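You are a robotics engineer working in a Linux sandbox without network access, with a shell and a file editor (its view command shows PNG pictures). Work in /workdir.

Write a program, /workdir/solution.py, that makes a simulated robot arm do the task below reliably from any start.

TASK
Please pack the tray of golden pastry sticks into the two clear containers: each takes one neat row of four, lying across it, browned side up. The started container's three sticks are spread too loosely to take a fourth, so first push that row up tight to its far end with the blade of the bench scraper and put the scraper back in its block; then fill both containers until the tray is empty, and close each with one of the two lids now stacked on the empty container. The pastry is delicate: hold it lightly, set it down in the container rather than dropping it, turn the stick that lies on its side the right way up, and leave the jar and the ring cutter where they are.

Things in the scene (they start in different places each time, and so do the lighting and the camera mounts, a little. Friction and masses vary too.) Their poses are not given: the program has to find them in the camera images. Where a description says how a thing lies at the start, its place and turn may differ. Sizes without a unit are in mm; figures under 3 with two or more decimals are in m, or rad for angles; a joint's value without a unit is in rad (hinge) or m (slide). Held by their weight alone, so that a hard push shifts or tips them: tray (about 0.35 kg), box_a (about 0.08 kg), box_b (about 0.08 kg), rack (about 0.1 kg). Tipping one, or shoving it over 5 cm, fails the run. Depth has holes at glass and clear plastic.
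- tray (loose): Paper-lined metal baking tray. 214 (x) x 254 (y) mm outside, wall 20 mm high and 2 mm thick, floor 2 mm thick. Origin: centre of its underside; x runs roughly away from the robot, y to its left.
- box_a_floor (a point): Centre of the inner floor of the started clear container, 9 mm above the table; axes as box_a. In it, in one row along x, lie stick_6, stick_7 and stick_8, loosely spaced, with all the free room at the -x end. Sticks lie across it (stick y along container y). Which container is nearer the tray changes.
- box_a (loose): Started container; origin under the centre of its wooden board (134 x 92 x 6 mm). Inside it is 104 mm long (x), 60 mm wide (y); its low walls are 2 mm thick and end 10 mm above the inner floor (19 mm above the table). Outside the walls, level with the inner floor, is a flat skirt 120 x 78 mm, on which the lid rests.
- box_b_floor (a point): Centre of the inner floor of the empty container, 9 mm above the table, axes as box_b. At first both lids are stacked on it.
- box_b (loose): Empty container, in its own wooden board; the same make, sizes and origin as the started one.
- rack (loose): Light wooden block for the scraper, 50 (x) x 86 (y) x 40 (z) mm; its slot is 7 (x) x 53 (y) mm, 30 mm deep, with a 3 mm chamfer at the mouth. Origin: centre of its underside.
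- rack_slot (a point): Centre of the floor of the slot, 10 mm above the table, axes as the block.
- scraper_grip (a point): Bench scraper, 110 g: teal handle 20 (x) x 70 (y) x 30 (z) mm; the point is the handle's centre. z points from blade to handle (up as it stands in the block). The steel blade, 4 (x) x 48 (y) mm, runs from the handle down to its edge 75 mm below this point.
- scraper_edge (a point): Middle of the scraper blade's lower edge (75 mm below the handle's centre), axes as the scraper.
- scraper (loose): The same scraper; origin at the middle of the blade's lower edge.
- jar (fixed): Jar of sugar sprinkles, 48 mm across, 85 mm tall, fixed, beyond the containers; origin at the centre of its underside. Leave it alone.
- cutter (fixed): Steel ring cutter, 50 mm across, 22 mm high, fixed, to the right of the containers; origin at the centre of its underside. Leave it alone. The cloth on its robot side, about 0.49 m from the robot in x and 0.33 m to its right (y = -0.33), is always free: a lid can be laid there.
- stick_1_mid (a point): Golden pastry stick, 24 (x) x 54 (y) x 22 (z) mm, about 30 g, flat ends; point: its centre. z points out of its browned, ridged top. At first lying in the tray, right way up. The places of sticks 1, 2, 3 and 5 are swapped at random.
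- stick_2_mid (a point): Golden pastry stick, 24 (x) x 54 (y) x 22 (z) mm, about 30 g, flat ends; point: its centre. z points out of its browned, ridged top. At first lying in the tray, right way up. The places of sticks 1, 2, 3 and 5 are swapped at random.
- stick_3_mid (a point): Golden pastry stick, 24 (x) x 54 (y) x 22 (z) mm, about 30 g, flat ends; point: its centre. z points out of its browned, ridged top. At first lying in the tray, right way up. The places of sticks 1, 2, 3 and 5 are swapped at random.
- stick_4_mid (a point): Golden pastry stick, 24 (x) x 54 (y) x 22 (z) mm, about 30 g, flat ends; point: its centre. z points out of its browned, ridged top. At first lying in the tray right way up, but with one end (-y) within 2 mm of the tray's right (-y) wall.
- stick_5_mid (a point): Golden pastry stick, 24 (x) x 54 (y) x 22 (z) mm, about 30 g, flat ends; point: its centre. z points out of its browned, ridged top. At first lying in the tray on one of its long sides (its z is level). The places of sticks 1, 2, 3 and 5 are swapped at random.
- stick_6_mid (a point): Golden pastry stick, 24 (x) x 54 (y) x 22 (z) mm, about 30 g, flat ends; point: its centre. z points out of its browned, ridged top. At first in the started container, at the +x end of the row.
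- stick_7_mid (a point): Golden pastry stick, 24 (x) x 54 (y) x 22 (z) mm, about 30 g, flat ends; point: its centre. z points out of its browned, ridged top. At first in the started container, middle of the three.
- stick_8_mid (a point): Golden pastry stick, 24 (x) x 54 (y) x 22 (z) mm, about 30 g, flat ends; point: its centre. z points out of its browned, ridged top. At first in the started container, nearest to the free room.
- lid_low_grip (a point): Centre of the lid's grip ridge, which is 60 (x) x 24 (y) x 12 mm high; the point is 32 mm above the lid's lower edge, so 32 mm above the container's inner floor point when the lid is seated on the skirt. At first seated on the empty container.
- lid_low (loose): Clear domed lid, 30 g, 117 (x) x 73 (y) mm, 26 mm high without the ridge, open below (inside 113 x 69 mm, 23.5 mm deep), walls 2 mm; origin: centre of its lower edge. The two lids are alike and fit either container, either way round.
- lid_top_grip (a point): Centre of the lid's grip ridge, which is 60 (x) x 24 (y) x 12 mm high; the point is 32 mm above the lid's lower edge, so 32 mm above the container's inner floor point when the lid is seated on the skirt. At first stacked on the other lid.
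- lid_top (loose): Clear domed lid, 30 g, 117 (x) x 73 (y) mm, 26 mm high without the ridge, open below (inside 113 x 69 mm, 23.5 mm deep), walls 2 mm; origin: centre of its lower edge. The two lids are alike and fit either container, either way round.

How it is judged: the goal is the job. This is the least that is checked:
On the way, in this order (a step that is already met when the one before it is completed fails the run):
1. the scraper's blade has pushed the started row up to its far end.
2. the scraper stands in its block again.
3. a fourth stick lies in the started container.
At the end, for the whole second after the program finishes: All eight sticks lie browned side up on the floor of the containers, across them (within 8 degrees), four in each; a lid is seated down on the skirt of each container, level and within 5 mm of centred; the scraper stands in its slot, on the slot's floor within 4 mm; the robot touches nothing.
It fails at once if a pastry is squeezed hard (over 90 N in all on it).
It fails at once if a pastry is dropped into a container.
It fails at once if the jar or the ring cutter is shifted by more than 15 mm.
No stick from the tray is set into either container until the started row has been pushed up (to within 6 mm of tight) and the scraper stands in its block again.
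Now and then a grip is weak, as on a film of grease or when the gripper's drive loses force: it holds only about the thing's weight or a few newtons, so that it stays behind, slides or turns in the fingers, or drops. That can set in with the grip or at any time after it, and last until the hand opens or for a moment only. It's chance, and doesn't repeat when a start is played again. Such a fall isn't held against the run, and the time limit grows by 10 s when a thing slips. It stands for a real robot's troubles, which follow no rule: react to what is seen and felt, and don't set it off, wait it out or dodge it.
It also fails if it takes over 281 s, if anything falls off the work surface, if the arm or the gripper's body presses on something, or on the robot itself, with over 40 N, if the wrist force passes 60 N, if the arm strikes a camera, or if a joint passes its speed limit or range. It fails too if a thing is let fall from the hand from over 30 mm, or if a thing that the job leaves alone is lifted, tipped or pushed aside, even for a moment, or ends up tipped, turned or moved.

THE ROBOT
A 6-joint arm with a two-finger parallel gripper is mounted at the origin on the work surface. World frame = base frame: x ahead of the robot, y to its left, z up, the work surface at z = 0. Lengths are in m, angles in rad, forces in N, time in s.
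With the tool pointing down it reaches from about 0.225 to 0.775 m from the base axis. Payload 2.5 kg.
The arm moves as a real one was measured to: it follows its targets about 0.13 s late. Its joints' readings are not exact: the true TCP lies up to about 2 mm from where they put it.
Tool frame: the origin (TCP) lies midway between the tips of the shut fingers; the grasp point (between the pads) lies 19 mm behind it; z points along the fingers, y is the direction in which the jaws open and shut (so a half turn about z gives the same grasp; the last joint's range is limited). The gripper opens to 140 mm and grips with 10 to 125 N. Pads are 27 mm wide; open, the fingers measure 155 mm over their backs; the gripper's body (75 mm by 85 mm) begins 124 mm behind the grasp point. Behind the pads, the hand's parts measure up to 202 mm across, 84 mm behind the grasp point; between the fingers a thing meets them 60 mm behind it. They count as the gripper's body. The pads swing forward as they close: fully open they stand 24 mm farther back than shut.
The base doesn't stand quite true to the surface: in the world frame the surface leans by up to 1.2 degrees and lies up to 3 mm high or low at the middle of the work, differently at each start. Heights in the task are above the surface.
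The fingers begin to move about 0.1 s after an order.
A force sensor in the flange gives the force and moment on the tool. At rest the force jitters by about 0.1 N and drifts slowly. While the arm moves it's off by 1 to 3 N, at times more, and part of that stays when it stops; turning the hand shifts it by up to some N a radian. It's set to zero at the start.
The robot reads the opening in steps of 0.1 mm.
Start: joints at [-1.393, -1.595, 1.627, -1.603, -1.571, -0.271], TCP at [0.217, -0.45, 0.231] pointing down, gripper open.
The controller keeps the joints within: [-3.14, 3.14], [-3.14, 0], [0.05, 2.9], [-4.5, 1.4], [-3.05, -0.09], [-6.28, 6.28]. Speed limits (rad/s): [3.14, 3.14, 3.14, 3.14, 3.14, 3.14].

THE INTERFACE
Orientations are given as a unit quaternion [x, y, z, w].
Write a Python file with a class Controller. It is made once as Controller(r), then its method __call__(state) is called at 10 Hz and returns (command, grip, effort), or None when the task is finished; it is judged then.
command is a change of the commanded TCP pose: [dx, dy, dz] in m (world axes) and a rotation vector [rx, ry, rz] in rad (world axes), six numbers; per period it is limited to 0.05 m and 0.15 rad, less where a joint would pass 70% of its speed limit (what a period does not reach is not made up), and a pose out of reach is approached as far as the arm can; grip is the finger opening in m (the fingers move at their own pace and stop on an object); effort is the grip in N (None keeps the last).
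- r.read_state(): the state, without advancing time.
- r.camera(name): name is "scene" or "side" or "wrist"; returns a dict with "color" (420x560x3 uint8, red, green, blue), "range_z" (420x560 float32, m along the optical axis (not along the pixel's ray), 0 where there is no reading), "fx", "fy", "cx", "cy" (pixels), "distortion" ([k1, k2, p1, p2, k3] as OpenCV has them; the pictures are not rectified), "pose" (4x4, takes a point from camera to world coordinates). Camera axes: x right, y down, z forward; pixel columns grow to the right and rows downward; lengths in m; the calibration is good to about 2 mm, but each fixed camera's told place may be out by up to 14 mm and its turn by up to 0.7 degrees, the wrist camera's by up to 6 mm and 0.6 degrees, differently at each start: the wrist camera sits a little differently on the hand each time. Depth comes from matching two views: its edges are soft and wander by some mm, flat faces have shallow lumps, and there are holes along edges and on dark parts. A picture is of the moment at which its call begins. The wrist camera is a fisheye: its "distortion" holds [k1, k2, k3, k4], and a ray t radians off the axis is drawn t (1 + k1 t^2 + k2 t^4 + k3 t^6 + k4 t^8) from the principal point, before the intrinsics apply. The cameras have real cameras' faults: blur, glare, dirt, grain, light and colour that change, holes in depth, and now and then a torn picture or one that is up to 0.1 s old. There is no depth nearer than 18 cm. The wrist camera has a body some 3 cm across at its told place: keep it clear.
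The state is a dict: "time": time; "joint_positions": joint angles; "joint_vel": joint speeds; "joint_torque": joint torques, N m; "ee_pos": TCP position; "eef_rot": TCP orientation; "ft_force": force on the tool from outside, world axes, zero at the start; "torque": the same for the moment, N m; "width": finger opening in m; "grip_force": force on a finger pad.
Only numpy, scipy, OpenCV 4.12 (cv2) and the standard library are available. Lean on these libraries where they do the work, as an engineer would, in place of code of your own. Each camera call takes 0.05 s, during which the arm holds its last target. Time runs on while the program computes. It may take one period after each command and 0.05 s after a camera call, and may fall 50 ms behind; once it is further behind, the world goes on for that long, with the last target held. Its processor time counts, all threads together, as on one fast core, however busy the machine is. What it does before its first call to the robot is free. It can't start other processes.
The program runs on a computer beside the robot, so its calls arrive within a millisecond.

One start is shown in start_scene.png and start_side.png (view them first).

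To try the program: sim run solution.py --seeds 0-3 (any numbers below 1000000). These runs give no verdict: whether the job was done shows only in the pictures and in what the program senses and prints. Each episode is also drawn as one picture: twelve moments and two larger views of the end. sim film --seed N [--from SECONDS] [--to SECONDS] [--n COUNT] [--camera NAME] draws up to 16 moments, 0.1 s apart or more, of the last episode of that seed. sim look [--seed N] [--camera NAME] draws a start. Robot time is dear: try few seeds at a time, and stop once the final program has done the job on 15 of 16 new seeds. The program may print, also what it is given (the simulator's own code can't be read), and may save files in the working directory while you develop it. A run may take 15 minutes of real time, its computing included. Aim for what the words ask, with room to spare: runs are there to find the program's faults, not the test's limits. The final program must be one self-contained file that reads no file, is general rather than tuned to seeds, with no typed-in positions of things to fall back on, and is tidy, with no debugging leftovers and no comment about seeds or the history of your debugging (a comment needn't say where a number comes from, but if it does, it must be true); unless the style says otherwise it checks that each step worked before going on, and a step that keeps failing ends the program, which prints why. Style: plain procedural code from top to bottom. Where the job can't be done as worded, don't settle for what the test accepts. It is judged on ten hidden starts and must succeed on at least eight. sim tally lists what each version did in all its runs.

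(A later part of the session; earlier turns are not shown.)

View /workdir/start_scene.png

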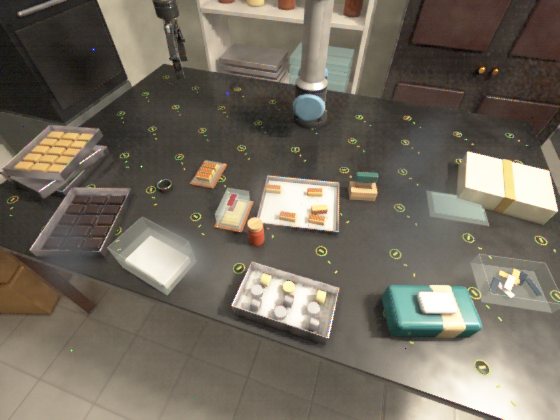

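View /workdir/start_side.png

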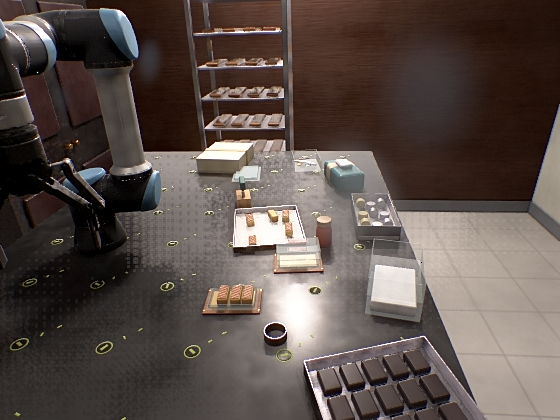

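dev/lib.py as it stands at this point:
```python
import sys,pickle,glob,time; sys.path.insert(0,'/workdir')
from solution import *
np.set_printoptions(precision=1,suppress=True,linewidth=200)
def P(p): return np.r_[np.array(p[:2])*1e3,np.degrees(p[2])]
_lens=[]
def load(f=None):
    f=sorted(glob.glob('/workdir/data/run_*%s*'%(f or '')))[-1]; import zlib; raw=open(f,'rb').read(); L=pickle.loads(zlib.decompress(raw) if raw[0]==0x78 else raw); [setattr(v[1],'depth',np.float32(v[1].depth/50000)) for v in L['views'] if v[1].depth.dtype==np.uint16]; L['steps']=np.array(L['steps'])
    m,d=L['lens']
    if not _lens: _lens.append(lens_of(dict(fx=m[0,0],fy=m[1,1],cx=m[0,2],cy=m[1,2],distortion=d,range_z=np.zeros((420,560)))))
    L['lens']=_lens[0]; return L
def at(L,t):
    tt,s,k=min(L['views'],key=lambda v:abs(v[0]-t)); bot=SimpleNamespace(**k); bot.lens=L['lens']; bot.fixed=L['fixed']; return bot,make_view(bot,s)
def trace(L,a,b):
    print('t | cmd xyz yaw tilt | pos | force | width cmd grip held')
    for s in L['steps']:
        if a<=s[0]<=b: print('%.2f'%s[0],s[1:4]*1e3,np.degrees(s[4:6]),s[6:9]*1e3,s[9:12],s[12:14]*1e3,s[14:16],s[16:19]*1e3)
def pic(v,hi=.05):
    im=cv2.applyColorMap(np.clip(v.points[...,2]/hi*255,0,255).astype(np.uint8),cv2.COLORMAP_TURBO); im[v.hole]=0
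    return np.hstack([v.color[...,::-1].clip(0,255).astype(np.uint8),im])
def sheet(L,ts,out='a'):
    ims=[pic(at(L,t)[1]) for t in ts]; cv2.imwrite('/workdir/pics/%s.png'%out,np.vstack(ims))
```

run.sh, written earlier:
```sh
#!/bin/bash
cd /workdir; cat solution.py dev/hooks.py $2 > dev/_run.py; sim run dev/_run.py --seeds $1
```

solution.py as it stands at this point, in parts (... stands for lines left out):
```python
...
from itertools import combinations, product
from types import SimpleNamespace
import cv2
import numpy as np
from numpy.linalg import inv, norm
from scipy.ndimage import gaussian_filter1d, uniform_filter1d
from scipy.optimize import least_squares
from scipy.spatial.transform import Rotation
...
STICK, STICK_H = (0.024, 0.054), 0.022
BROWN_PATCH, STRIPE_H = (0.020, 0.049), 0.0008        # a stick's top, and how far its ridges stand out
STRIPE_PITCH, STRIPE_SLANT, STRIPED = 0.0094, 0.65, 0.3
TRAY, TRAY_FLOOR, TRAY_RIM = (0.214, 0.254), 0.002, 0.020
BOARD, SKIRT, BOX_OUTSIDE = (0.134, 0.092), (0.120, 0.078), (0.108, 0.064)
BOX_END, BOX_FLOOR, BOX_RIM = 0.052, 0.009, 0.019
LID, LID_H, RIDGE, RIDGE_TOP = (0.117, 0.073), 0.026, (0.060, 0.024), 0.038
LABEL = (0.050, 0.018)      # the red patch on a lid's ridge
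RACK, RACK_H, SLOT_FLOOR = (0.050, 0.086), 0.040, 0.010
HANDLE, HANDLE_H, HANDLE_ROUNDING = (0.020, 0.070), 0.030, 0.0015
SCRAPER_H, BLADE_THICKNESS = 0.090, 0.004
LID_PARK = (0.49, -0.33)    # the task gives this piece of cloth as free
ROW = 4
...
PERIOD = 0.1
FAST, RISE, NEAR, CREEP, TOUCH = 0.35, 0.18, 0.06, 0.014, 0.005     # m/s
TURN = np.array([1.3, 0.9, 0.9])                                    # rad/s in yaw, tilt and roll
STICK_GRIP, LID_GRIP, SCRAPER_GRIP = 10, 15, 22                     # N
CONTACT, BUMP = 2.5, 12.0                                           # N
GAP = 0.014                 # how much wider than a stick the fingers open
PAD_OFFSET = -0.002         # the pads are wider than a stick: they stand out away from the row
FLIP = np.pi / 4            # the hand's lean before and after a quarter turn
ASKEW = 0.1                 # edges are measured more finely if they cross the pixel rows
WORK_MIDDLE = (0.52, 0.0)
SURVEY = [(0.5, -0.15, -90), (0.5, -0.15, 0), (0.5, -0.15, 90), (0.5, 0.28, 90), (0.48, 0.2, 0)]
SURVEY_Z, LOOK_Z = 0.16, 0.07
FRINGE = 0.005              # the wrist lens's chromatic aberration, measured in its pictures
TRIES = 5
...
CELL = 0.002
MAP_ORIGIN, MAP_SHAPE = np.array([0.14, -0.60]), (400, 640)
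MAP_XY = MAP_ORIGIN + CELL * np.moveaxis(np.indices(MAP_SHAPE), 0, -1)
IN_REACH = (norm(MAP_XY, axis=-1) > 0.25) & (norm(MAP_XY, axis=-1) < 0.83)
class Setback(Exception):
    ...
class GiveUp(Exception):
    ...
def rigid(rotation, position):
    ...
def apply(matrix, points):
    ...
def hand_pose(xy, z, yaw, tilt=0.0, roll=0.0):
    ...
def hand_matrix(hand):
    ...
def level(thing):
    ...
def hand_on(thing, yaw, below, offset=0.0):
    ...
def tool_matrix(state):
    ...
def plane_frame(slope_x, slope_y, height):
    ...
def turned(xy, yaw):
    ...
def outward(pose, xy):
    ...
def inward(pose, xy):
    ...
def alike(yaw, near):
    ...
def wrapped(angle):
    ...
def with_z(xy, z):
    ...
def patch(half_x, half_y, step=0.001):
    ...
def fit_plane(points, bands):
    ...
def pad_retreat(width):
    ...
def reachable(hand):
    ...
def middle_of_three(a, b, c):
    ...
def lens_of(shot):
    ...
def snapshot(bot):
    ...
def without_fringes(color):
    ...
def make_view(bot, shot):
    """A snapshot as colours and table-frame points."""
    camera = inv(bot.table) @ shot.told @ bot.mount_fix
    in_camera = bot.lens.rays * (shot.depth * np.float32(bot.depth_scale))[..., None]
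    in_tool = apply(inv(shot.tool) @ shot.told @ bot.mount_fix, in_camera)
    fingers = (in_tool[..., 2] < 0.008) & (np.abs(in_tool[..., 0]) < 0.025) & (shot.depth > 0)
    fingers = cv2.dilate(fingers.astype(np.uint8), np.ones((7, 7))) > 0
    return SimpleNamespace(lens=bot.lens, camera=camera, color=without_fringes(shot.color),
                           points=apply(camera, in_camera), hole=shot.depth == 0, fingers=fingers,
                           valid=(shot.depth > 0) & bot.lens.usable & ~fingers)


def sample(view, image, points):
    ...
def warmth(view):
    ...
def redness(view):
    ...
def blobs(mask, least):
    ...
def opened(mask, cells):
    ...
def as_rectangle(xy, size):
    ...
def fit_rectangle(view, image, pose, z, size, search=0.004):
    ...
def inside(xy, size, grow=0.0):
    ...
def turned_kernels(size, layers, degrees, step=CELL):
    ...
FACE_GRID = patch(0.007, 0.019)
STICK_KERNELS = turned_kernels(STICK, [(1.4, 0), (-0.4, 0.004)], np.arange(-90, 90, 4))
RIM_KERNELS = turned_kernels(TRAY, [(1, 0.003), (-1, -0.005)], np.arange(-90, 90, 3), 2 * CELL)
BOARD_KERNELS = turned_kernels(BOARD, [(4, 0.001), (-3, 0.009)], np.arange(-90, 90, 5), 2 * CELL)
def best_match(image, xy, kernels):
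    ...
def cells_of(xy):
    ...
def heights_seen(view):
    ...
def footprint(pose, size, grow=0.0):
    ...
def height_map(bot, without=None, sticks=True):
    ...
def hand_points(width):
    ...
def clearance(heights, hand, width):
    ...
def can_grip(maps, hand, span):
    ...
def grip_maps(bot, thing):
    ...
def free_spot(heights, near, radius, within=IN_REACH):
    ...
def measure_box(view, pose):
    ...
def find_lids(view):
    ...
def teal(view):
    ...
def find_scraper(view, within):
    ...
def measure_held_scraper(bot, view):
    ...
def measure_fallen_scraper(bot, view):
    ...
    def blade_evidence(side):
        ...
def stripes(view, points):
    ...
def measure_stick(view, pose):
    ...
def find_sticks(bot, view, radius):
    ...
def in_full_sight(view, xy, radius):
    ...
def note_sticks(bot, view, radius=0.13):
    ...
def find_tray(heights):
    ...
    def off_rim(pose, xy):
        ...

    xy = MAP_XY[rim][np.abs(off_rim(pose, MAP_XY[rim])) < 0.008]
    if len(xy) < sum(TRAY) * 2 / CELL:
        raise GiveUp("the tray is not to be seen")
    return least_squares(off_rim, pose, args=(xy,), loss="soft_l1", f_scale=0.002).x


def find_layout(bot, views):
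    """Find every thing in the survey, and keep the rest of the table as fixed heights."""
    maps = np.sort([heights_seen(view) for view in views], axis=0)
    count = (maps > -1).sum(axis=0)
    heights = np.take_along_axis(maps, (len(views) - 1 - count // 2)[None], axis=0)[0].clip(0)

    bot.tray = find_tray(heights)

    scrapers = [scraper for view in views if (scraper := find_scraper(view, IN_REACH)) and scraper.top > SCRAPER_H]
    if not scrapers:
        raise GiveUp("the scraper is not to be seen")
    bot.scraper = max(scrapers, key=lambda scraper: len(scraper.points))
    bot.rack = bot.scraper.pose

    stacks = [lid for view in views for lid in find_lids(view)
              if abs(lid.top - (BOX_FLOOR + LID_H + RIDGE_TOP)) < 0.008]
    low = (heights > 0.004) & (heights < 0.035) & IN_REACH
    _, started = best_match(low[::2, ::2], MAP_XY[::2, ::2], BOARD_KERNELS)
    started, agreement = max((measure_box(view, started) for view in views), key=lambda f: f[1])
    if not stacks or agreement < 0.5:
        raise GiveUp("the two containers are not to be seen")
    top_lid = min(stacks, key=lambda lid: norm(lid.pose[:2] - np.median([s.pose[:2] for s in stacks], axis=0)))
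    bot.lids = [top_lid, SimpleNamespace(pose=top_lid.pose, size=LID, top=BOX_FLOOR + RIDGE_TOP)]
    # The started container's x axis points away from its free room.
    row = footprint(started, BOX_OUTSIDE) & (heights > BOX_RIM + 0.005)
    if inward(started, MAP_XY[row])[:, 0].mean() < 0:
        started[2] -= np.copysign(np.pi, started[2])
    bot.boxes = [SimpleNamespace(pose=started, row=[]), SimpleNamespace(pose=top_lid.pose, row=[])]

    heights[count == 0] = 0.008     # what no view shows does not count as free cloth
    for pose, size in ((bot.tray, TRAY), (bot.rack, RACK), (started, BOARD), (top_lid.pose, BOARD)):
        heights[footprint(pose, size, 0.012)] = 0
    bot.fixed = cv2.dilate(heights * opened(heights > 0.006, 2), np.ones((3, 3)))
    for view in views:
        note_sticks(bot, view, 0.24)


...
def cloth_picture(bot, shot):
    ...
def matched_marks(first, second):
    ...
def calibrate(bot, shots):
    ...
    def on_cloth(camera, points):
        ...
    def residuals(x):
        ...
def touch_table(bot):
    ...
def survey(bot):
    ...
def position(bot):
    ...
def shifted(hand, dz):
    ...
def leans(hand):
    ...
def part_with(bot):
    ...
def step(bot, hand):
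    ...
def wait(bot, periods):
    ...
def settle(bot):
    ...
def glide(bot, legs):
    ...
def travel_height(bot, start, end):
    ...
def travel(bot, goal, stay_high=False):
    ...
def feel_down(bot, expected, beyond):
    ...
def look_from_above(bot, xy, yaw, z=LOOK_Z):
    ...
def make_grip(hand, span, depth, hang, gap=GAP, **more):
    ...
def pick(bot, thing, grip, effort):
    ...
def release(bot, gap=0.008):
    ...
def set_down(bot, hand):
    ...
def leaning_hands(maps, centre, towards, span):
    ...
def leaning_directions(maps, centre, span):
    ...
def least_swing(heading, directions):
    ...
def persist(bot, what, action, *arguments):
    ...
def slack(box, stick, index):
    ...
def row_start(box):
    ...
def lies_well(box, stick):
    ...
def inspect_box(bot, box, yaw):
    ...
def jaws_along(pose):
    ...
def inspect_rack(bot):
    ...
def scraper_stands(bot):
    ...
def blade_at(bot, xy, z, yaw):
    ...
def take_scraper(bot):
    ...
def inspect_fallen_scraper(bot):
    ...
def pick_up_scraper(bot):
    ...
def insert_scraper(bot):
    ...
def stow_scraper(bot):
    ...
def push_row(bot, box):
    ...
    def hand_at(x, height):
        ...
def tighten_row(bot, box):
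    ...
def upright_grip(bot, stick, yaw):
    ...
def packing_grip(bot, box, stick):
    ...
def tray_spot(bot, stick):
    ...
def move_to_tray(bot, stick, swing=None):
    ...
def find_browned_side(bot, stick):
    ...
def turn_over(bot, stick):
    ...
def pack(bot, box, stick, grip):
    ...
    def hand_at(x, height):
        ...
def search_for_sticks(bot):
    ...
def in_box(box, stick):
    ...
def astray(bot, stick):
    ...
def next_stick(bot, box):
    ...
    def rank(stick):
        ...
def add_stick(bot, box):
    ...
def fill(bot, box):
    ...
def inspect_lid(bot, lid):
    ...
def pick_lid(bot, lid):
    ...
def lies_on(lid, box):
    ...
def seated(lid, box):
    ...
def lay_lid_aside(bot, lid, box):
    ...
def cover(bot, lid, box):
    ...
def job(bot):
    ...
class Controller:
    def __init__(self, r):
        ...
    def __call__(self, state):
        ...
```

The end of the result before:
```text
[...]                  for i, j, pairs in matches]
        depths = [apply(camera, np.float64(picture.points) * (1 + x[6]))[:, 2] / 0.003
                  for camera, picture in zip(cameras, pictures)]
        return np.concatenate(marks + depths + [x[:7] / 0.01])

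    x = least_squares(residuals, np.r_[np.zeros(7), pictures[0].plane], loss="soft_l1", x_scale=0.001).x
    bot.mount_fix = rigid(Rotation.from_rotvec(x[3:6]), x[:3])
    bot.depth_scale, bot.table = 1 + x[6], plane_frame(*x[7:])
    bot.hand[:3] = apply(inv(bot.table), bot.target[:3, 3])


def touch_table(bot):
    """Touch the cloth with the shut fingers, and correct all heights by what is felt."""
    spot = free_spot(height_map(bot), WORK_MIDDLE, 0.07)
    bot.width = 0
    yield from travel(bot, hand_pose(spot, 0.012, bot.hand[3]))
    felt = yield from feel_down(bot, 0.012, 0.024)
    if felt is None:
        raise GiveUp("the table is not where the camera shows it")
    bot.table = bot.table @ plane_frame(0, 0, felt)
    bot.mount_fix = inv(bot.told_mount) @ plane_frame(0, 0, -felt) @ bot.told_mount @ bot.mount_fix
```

```bash
cd /workdir; python3 - <<'E'
h=open('solution.py').read()
def rep(a,b):
    global h
    assert h.count(a)>=1,a
    h=h.replace(a,b)
a=h.index("def find_layout("); b=h.index("    heights[count == 0]")
h=h[:a]+'''def find_started_box(heights, views):
    """The open container, by its board; its x axis is set to point away from the free room."""
    low = (heights > 0.004) & (heights < 0.035) & IN_REACH
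    _, pose = best_match(low[::2, ::2], MAP_XY[::2, ::2], BOARD_KERNELS)
    pose, agreement = max((measure_box(view, pose) for view in views), key=lambda found: found[1])
    row = footprint(pose, BOX_OUTSIDE) & (heights > BOX_RIM + 0.005)
    if agreement < 0.4 or not row.any():
        raise GiveUp("the started container is not to be seen")
    if inward(pose, MAP_XY[row])[:, 0].mean() < 0:
        pose[2] = wrapped(pose[2] + np.pi)
    return pose


def find_lid_stack(heights):
    """The stacked lids, by the upper one's label."""
    labels = blobs((np.abs(heights - (BOX_FLOOR + LID_H + RIDGE_TOP)) < 0.005) & IN_REACH, 100)
    pose, misfit = min((as_rectangle(MAP_XY[blob], LABEL) for blob in labels),
                       key=lambda found: found[1], default=(None, np.inf))
    if misfit > 0.018:
        raise GiveUp("the stacked lids are not to be seen")
    return pose


def find_layout(bot, views):
    """Find every thing in the survey, and keep the rest of the table as fixed heights."""
    maps = np.sort([heights_seen(view) for view in views], axis=0)
    count = (maps > -1).sum(axis=0)
    # In each cell, the median of the views that show it.
    heights = np.take_along_axis(maps, (len(views) - 1 - count // 2)[None], axis=0)[0].clip(0)

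    scrapers = [scraper for view in views if (scraper := find_scraper(view, IN_REACH)) and scraper.top > SCRAPER_H]
    if not scrapers:
        raise GiveUp("the scraper is not to be seen")
    bot.scraper = max(scrapers, key=lambda scraper: len(scraper.points))
    bot.rack, bot.tray = bot.scraper.pose, find_tray(heights)
    started, stack = find_started_box(heights, views), find_lid_stack(maps[-1])
    bot.boxes = [SimpleNamespace(pose=pose, row=[]) for pose in (started, stack)]
    bot.lids = [SimpleNamespace(pose=stack, size=LID, top=BOX_FLOOR + below + RIDGE_TOP) for below in (LID_H, 0)]

'''+h[b:]
rep("(top_lid.pose, BOARD)","(stack, BOARD)")
rep("hole=shot.depth == 0, fingers=fingers,","hole=shot.depth == 0,")
open('solution.py','w').write(h)
E
cd dev; cat > margins.py <<'E'
from lib import *
import solution as S, os
for f in sorted(glob.glob('../data/run_*')):
    if len(sys.argv)>1 and os.path.basename(f)<sys.argv[1]: continue
    try: L=load(os.path.basename(f)[4:-4])
    except Exception as e: print(f,'unreadable'); continue
    if L['views'][0][0]>5: continue
    b=SimpleNamespace(lens=L['lens'],table=np.eye(4),mount_fix=np.eye(4),depth_scale=1.,loose=[],held=None,hand=np.zeros(6),target=np.eye(4))
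    shots=[v[1] for v in L['views'][:5]]
    pics=[cloth_picture(b,s) for s in shots]; nm=sum(len(matched_marks(pics[i],pics[j])) for i,j in combinations(range(5),2))
    calibrate(b,shots); views=[make_view(b,s) for s in shots]; find_layout(b,views)
    mx=np.max([heights_seen(v) for v in views],axis=0)
    mis=sorted(as_rectangle(MAP_XY[x],LABEL)[1]*1e3 for x in blobs((np.abs(mx-.073)<.005)&IN_REACH,100))
    lid=[e for e in L['events'] if ' lid [' in e and '###' not in e][:1]
    st=[];ag=[];rk=[];col=[]
    for t,s,k in L['views'][5:]:
        bb,v=at(L,t)
        if hasattr(bb.rack,'pose'): bb.rack=bb.rack.pose
        n=v.camera[:2,3]
        if norm(n-bb.rack[:2])<.02: rk.append(fit_rectangle(v,warmth(v),fit_rectangle(v,warmth(v),bb.rack,RACK_H,RACK,.015)[0],RACK_H,RACK)[1])
        for x in bb.boxes:
            if norm(n-x.pose[:2])<.02 and all(norm(l.pose[:2]-n)>.05 for l in bb.lids): ag.append(measure_box(v,x.pose)[1])
        for x in find_sticks(bb,v,.1):
            if norm(x.pose[:2]-n)<.05:
                st.append(stripes(v,with_z(outward(x.pose,FACE_GRID),x.top)))
                if x.browned: col.append(fit_rectangle(v,redness(v),x.pose,x.top,BROWN_PATCH,.003)[1])
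    st=np.array(st+[0,1])
    print(f[-13:-4],'marks',nm,'scr views',sum(bool((x:=find_scraper(v,IN_REACH)) and x.top>.09) for v in views),'stack',P(b.lids[0].pose),np.array(mis),lid[0][11:34] if lid else '','| stripes %.2f %.2f'%(st[st<.3].max(),st[st>.3].min()),'box %.2f rack %.2f patch %.2f'%(min(ag+[1]),min(rk+[1]),min(col+[1])),flush=True)
E
OPENBLAS_NUM_THREADS=1 python3 margins.py
```

```bash
cd /workdir; time dev/run.sh 0-2,7 | cut -c1-170
```

```text
_13416869 marks 60 scr views 2 stack [453. -83.   0.] [ 4. 50.] [452.7 -82.8   0.7] 74. | stripes 0.09 0.94 box 0.98 rack 0.81 patch 0.89
_13418590 marks 48 scr views 2 stack [ 431. -143.    0.] [ 4. 42.] [ 430.8 -143.8   -0.7]  | stripes 0.13 0.88 box 0.95 rack 0.89 patch 0.67
_13420969 marks 39 scr views 2 stack [ 610.3 -292.6    5.2] [ 7.2 10.  44. ] [ 609.8 -293.     5. ]  | stripes 0.07 0.87 box 0.95 rack 0.83 patch 0.78
_13424073 marks 50 scr views 2 stack [ 466.9 -225.8   -4.8] [10.4 32. ] [ 466.5 -224.6   -3.5]  | stripes 0.13 0.89 box 0.97 rack 0.81 patch 0.78
_31808653 marks 51 scr views 2 stack [445.4 -89.    3.4] [ 6.8 44. ] [446.  -89.2   3. ] 74. | stripes 0.10 0.92 box 0.98 rack 0.86 patch 0.89
../data/run_1799226945_31809139.pkl unreadable
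../data/run_1799226945_31810515.pkl unreadable
_31815107 marks 37 scr views 2 stack [439.  32.   0.] [ 6. 54.]  | stripes 0.00 0.89 box 0.98 rack 0.89 patch 0.56
```

```text
seed 0: ran (175.05 s, 5.65 s of it while the program computed)
  peaks (forces smoothed over 0.04 s; joint_speed as a share of its limit): {'wrist_N': 19.83, 'joint_speed': 0.47}
  printed:
    /workdir/data/run_1799227511_26313341.pkl
      16.4   felt -11.5
      16.4 survey fix [-3.8 -3.7 -1.4] tray [525.5  70.3 -17.7] rack [537.3 436.5  13. ] [array([ 546.7, -295.1,    3.2]), array([ 572.3, -161.1,   -7.8])] 8
      19.6 rack [536.6 438.3  12.2] scraper [538.  435.3  13.1] 100.6 True
      24.2   picked [537.2 435.2  73.  102.2   0.    0. ] w 19.1 f 22.8
      27.7 box [ 546.3 -294.6    3.1] row (4.1 -3.1 -1) (4.9 -2.6 -1) (11.7 -0.7 0) loose 5
      31.6   felt +0.3
      35.1 box [ 547.3 -294.5    3.1] row (-0.0 -1.9 -0) (-1.3 -2.4 -1) (-1.5 -2.1 -0) loose 5
      42.8   felt +0.7
      44.6 rack [537.1 437.7  11.5] scraper [537.5 436.5  12.4] 100.6 True
      47.7 box [ 547.6 -294.8    3. ] row (-0.1 0.2 -0) (-1.6 -2.7 0) (-1.6 -2.1 -0) loose 5
      50.0 stick [576.7  25.7 -18. ] 24.1 0.02 True
      53.3   picked [574.8  26.3  12.6 -18.    0.   -0. ] w 53.5 f 10.1
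      58.7   felt +0.6
      60.3 box [ 547.6 -294.8    3.2] row (-0.1 -0.1 -0) (-1.5 -2.9 0) (-1.6 -2.2 -0) (3.4 -1.0 1) loose 4
      61.8 lid [ 572.  -161.6   -7.1] 73.6 0.003
      65.0   picked [ 572.  -161.6   64.6   -7.1    0.    -0. ] w 22.9 f 15.4
      68.8   felt +1.1
      70.5 lid [ 547.4 -295.2    3.2] 47.7 0.001
      71.8 lid [ 572.  -161.4   -6.6] 47.6 0.005
      75.0   picked [ 572.  -161.4   38.6   -6.6    0.    -0. ] w 22.9 f 15.4
      78.4   felt +1.4
      80.1 lid [ 401.8 -330.4   -0. ] 39.0 0.012
      81.7 box [ 572.8 -161.4   -6.9] row  loose 4
      83.3 stick [454.5 -10.4 -18.1] 24.4 0.02 True
      87.6   picked [454.5 -10.4  15.2  71.9   0.   -0. ] w 22.6 f 0.0
    88 s, packing a stick: it slipped out of the fingers
      89.6 box [ 572.7 -161.5   -6.8] row  loose 4
      91.1 stick [455.9 -11.4 -18.4] 24.4 0.01 True
      95.5   picked [455.9 -11.4  15.1  71.6   0.   -0. ] w 23.4 f 10.0
     100.2   felt +0.3
     102.8 box [ 572.6 -161.4   -6.8] row (-0.3 -0.2 -0) loose 3
     104.8 stick [604.5 113.1 -26.1] 24.1 0.01 True
     108.1   picked [602.7 113.9  12.6 -26.1   0.   -0. ] w 53.5 f 0.0
    108 s, packing a stick: it slipped out of the fingers
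     109.9 box [ 572.8 -161.5   -6.8] row (-0.2 -0.1 -0) loose 3
     111.7 stick [604.3 113.3 -26.8] 24.1 0.00 True
     115.0   picked [602.5 114.2  12.6 -26.8   0.   -0. ] w 53.5 f 10.2
     120.6   felt +0.3
     122.5 box [ 572.6 -161.4   -6.7] row (-0.4 -0.3 -1) (1.4 -0.5 0) loose 2
     124.3 stick [566.8 127.6 -15.8] 24.2 0.01 True
     127.5   picked [564.9 128.1  12.7 -15.8   0.   -0. ] w 53.3 f 10.6
     132.7   felt +0.4
     134.4 box [ 572.8 -161.4   -6.8] row (-0.2 -0.3 -0) (1.5 -0.4 0) (0.6 -2.1 0) loose 1
     136.3 stick [504.5 127.6 -15.2] 26.3 0.01 False
     137.6 side -15 0.90
     144.3   picked [504.5 127.6  15.3 -15.2  45.    0. ] w 53.3 f 10.4
     149.6   felt +1.1
     152.1 stick [529.9  68.4 -30. ] 24.3 0.01 True
     155.3   picked [528.2  69.4  12.8 -30.    0.   -0. ] w 53.3 f 10.5
     160.1   felt +0.5
     161.7 box [ 572.8 -161.4   -6.8] row (-0.2 -0.3 -0) (1.4 -0.5 0) (0.4 -2.4 -0) (2.0 -2.4 -4) loose 0
     163.4 lid [ 401.7 -330.4   -0.1] 39.0 0.004
     166.7   picked [ 401.7 -330.4   30.    -0.1    0.    -0. ] w 22.9 f 15.4
     171.1   felt +0.8
     172.9 lid [ 573.2 -161.7   -7. ] 47.6 0.005
    Both containers are packed and closed after 173 s.
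    real 336 render 94 views 34
seed 1: ran (70.75 s, 2.75 s of it while the program computed)
  peaks (forces smoothed over 0.04 s; joint_speed as a share of its limit): {'wrist_N': 52.84, 'joint_speed': 0.38}
  printed:
    /workdir/data/run_1799227511_26315220.pkl
      15.9   felt -10.4
      15.9 survey fix [ 3.  -2.5 -2.3] tray [502.5 157.1   6.6] rack [532.9 382.4 -12.6] [array([ 554.6, -304.4,   -1.2]), array([761.8, -43.2,  79.2])] 8
      18.7 rack [532.7 381.  -12.8] scraper [532.4 380.4 -12.4] 100.8 True
      23.4   picked [532.6 380.4  73.   77.2   0.    0. ] w 19.1 f 22.7
      26.8 box [ 554.7 -303.6   -1.3] row (1.8 0.5 3) (8.2 0.2 -1) (11.9 0.6 -1) loose 5
      30.7   felt +0.4
      34.2 box [ 555.4 -303.6   -1.3] row (-0.4 0.3 -0) (0.2 0.4 -0) (0.2 0.7 -0) loose 5
      41.7   felt +0.8
      43.5 rack [532.7 381.1 -12.8] scraper [536.4 379.8 -12.5] 100.7 True
      46.5 box [ 555.4 -304.1   -1.2] row (-0.6 0.3 0) (-0.1 0.3 -1) (-0.1 0.6 0) loose 5
      49.0 stick [730.4 -34.4  77.2] 84.7 0.01 False
    52 s, packing a stick: the hand bumped into something
    53 s, packing a stick: it slipped out of the fingers
      54.9 box [ 555.4 -304.    -1.3] row (-0.6 0.3 0) (-0.2 0.3 -0) (-0.1 0.3 -0) loose 5
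      57.5 stick [742.3 -40.7  78. ] 84.7 0.01 False
    61 s, packing a stick: the hand bumped into something
    61 s, packing a stick: it slipped out of the fingers
      63.4 box [ 555.4 -304.1   -1.3] row (-0.6 0.2 -0) (-0.2 0.2 -1) (-0.1 0.5 -0) loose 5
      66.0 stick [743.1 -38.5  72.7] 84.7 0.01 False
    69 s, packing a stick: the hand bumped into something
    Stopped after 69 s: packing a stick keeps failing: the hand bumped into something.
    real 134 render 48 views 16
seed 2: ran (173.72 s, 6.58 s of it while the program computed)
  peaks (forces smoothed over 0.04 s; joint_speed as a share of its limit): {'wrist_N': 24.52, 'joint_speed': 0.4}
  printed:
    /workdir/data/run_1799227511_26316642.pkl
      15.2   felt -8.9
      15.2 survey fix [-1.4 -4.3 -4.2] tray [429.1 290.8   7.9] rack [606.8 343.9  15.8] [array([ 590.2, -323.3,   -6.3]), array([ 497.2, -183.3,   -3.8])] 6
      18.1 rack [605.9 343.6  16.3] scraper [605.9 343.   16. ] 100.4 True
      22.8   picked [606.1 343.   73.  106.3   0.    0. ] w 19.1 f 22.7
      26.2 box [ 590.3 -322.8   -6.1] row (3.1 0.6 0) (8.7 -0.1 -1) (15.0 0.4 1) loose 3
      30.1   felt +0.1
      33.8 box [ 591.3 -322.9   -6.2] row (-0.1 0.5 -0) (0.1 0.2 -0) (0.3 0.1 -0) loose 3
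      41.4   felt +0.4
      43.1 rack [606.  343.3  15.9] scraper [606.6 342.5  15.7] 100.3 True
      46.2 box [ 591.3 -323.3   -6.2] row (-0.2 0.4 -0) (-0.1 -0.1 -0) (0.1 0.2 -0) loose 3
      50.4 stick [485.  264.5   5.5] 24.6 0.01 True
      53.6   picked [483.  264.3  13.1   5.5   0.   -0. ] w 53.3 f 10.4
      59.8   felt +0.6
      61.6 box [ 591.1 -323.2   -6.1] row (-0.4 0.3 -0) (-0.3 -0.1 -0) (-0.1 0.2 -0) (2.8 -0.7 0) loose 4
      63.0 lid [ 496.8 -183.2   -4.8] 73.9 0.015
      66.3   picked [ 496.8 -183.2   64.9   -4.8    0.    -0. ] w 22.9 f 15.3
      70.2   felt +1.2
      71.9 lid [ 590.9 -323.6   -5.7] 47.8 0.011
      73.1 lid [ 496.8 -183.3   -4.7] 48.0 0.011
      76.4   picked [ 496.8 -183.3   39.    -4.7    0.    -0. ] w 22.9 f 15.3
      79.4   felt +1.4
      81.1 lid [ 443.6 -320.6   -0.2] 39.1 0.020
      82.3 box [ 496.1 -183.    -4.8] row  loose 4
      84.3 stick [403.2 186.9   8.2] 24.7 0.01 True
      88.7   picked [403.2 186.9  15.5  98.2   0.   -0. ] w 23.4 f 10.1
      94.0   felt +0.5
      96.6 box [ 496.  -183.2   -4.7] row (-0.0 -0.6 -1) loose 3
      99.0 stick [379.  329.3  12.1] 25.0 0.01 True
     102.2   picked [377.1 328.9  13.5  12.1   0.   -0. ] w 53.3 f 10.5
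     107.9   felt +0.6
     109.7 box [ 496.  -183.1   -4.9] row (-0.1 -0.3 -0) (1.4 -0.7 0) loose 2
     112.2 stick [485.1 364.2   3.5] 24.7 0.00 True
     115.4   picked [483.1 364.1  13.3   3.5   0.   -0. ] w 53.3 f 10.7
     121.2   felt +0.6
     122.9 box [ 496.  -183.2   -4.8] row (-0.0 -0.3 -0) (1.3 -0.7 -0) (2.2 -0.5 -0) loose 1
     125.2 stick [447.4 356.1  22.3] 26.8 0.01 False
     126.8 side 22 0.90
     131.5   picked [445.6 355.4  15.3  22.3   0.   -0. ] w 53.8 f 4.3
     133.7   felt +4.9
     135.4 stick [432.2 290.6  15.2] 26.7 0.01 False
     136.7 side 15 0.90
     143.6   picked [432.2 290.6  15.7  15.2  45.    0. ] w 53.3 f 10.4
     148.6   felt +1.5
     151.1 stick [433.4 289.6 -14.1] 24.7 0.02 True
     154.4   picked [431.5 290.1  13.2 -14.1   0.   -0. ] w 53.5 f 10.1
     159.8   felt +0.6
     161.5 box [ 496.1 -183.1   -4.9] row (-0.1 -0.3 -0) (1.4 -0.7 0) (2.0 -0.5 -0) (2.9 -0.7 -1) loose 0
     162.8 lid [ 444.  -320.5   -0.5] 39.1 0.007
     166.1   picked [ 444.  -320.5   30.1   -0.5    0.    -0. ] w 22.9 f 15.3
     170.0   felt +1.2
     171.8 lid [ 496.1 -183.6   -4.7] 48.0 0.017
    Both containers are packed and closed after 172 s.
    real 309 render 95 views 33
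seed 7: ran (159.07 s, 5.07 s of it while the program computed)
  peaks (forces smoothed over 0.04 s; joint_speed as a share of its limit): {'wrist_N': 20.85, 'joint_speed': 0.45}
  printed:
    /workdir/data/run_1799227511_26318269.pkl
      15.9   felt -10.9
      15.9 survey fix [ 1.4 -0.1 -1.2] tray [575.2 121.9 -24.6] rack [529.6 420.9  16.6] [array([ 451.2, -193.9,    4.5]), array([ 627. , -183. ,   -2.5])] 8
      19.0 rack [529.8 420.4  16.7] scraper [530.1 420.5  16.9] 100.6 True
      23.6   picked [529.8 420.4  73.  106.7   0.    0. ] w 19.1 f 22.8
      26.5 box [ 450.5 -193.6    4.4] row (2.3 0.3 0) (7.4 -0.3 -0) (11.7 0.1 -1) loose 5
      30.4   felt +0.6
      33.9 box [ 451.2 -193.6    4.4] row (-0.2 0.3 -0) (0.0 -0.4 -0) (0.2 0.2 -0) loose 5
      40.8   felt +0.7
      42.6 rack [529.9 420.7  16.9] scraper [530.7 419.7  16.8] 100.6 True
      45.7 box [ 451.3 -193.7    4.3] row (-0.3 0.2 -0) (0.5 -0.9 -0) (-0.0 -0.2 -0) loose 5
      48.0 stick [615.7  71.1 -36.1] 24.1 0.00 True
      51.3   picked [614.1  72.2  12.6 -36.1   0.   -0. ] w 53.3 f 10.5
      56.2   felt +0.8
      57.8 box [ 451.4 -193.6    4.3] row (0.7 0.0 -1) (0.7 -0.6 3) (-0.0 -0.2 0) (3.8 -0.4 0) loose 4
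      59.5 lid [ 627.  -183.1   -2.9] 73.6 0.009
      62.7   picked [ 627.  -183.1   64.6   -2.9    0.    -0. ] w 22.9 f 15.4
      66.8   felt NONE
      68.6 lid [ 451.5 -194.     4.3] 48.0 0.012
      69.9 lid [ 627.1 -183.3   -2.8] 47.7 0.006
      73.1   picked [ 627.1 -183.3   38.7   -2.8    0.    -0. ] w 22.9 f 15.5
      76.2   felt +1.4
      78.0 lid [ 489.7 -330.3   -0.1] 39.0 0.012
      79.4 box [ 627.  -182.8   -3. ] row  loose 4
      81.3 stick [481.6  56.8 -25.3] 24.4 0.02 True
      85.6   picked [481.6  56.8  15.1  64.7   0.   -0. ] w 23.4 f 10.0
      90.7   felt NONE
      93.4 box [ 627.1 -182.9   -3. ] row (0.2 -0.6 0) loose 3
      95.5 stick [657.2 154.6 -23.2] 24.1 0.01 True
      98.7   picked [655.4 155.4  12.6 -23.2   0.   -0. ] w 53.3 f 10.7
     104.2   felt +3.2
     106.0 box [ 627.1 -182.9   -3. ] row (0.1 -0.4 0) (1.5 -0.1 -1) loose 2
     108.2 stick [621.  169.9 -30.1] 24.0 0.01 True
     111.4   picked [619.3 170.9  12.6 -30.1   0.   -0. ] w 53.3 f 10.6
     116.7   felt +0.3
     118.6 box [ 627.1 -182.9   -3.1] row (0.2 -0.3 0) (1.4 -0.1 -0) (2.3 -0.2 -0) loose 1
     120.8 stick [539.5 188.1 -32.6] 26.1 0.01 False
     121.9 side -33 0.90
     128.6   picked [539.5 188.1  15.1 -32.6  45.    0. ] w 53.3 f 10.5
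     133.9   felt +0.9
     136.5 stick [579.3 120.8 -30.1] 24.1 0.01 True
     139.7   picked [577.5 121.8  12.6 -30.1   0.   -0. ] w 53.3 f 10.6
     144.7   felt +0.3
     146.4 box [ 627.  -182.9   -3.1] row (-0.0 -0.3 0) (1.5 -0.1 -1) (2.1 -0.1 -0) (3.1 -0.1 -0) loose 0
     147.9 lid [ 489.8 -330.3   -0.5] 39.0 0.005
     151.2   picked [ 489.8 -330.3   30.    -0.5    0.    -0. ] w 22.9 f 15.3
     155.4   felt +0.8
     157.2 lid [ 626.8 -183.1   -3. ] 47.7 0.015
    Both containers are packed and closed after 157 s.
    real 287 render 87 views 30
seed 0 drawn, picture: /workdir/pics/film_22_0.png
seed 1 drawn, picture: /workdir/pics/film_22_1.png
seed 2 drawn, picture: /workdir/pics/film_22_2.png
seed 7 drawn, picture: /workdir/pics/film_22_7.png
4 run

real	5m47.498s
user	0m0.034s
sys	0m0.015s
```

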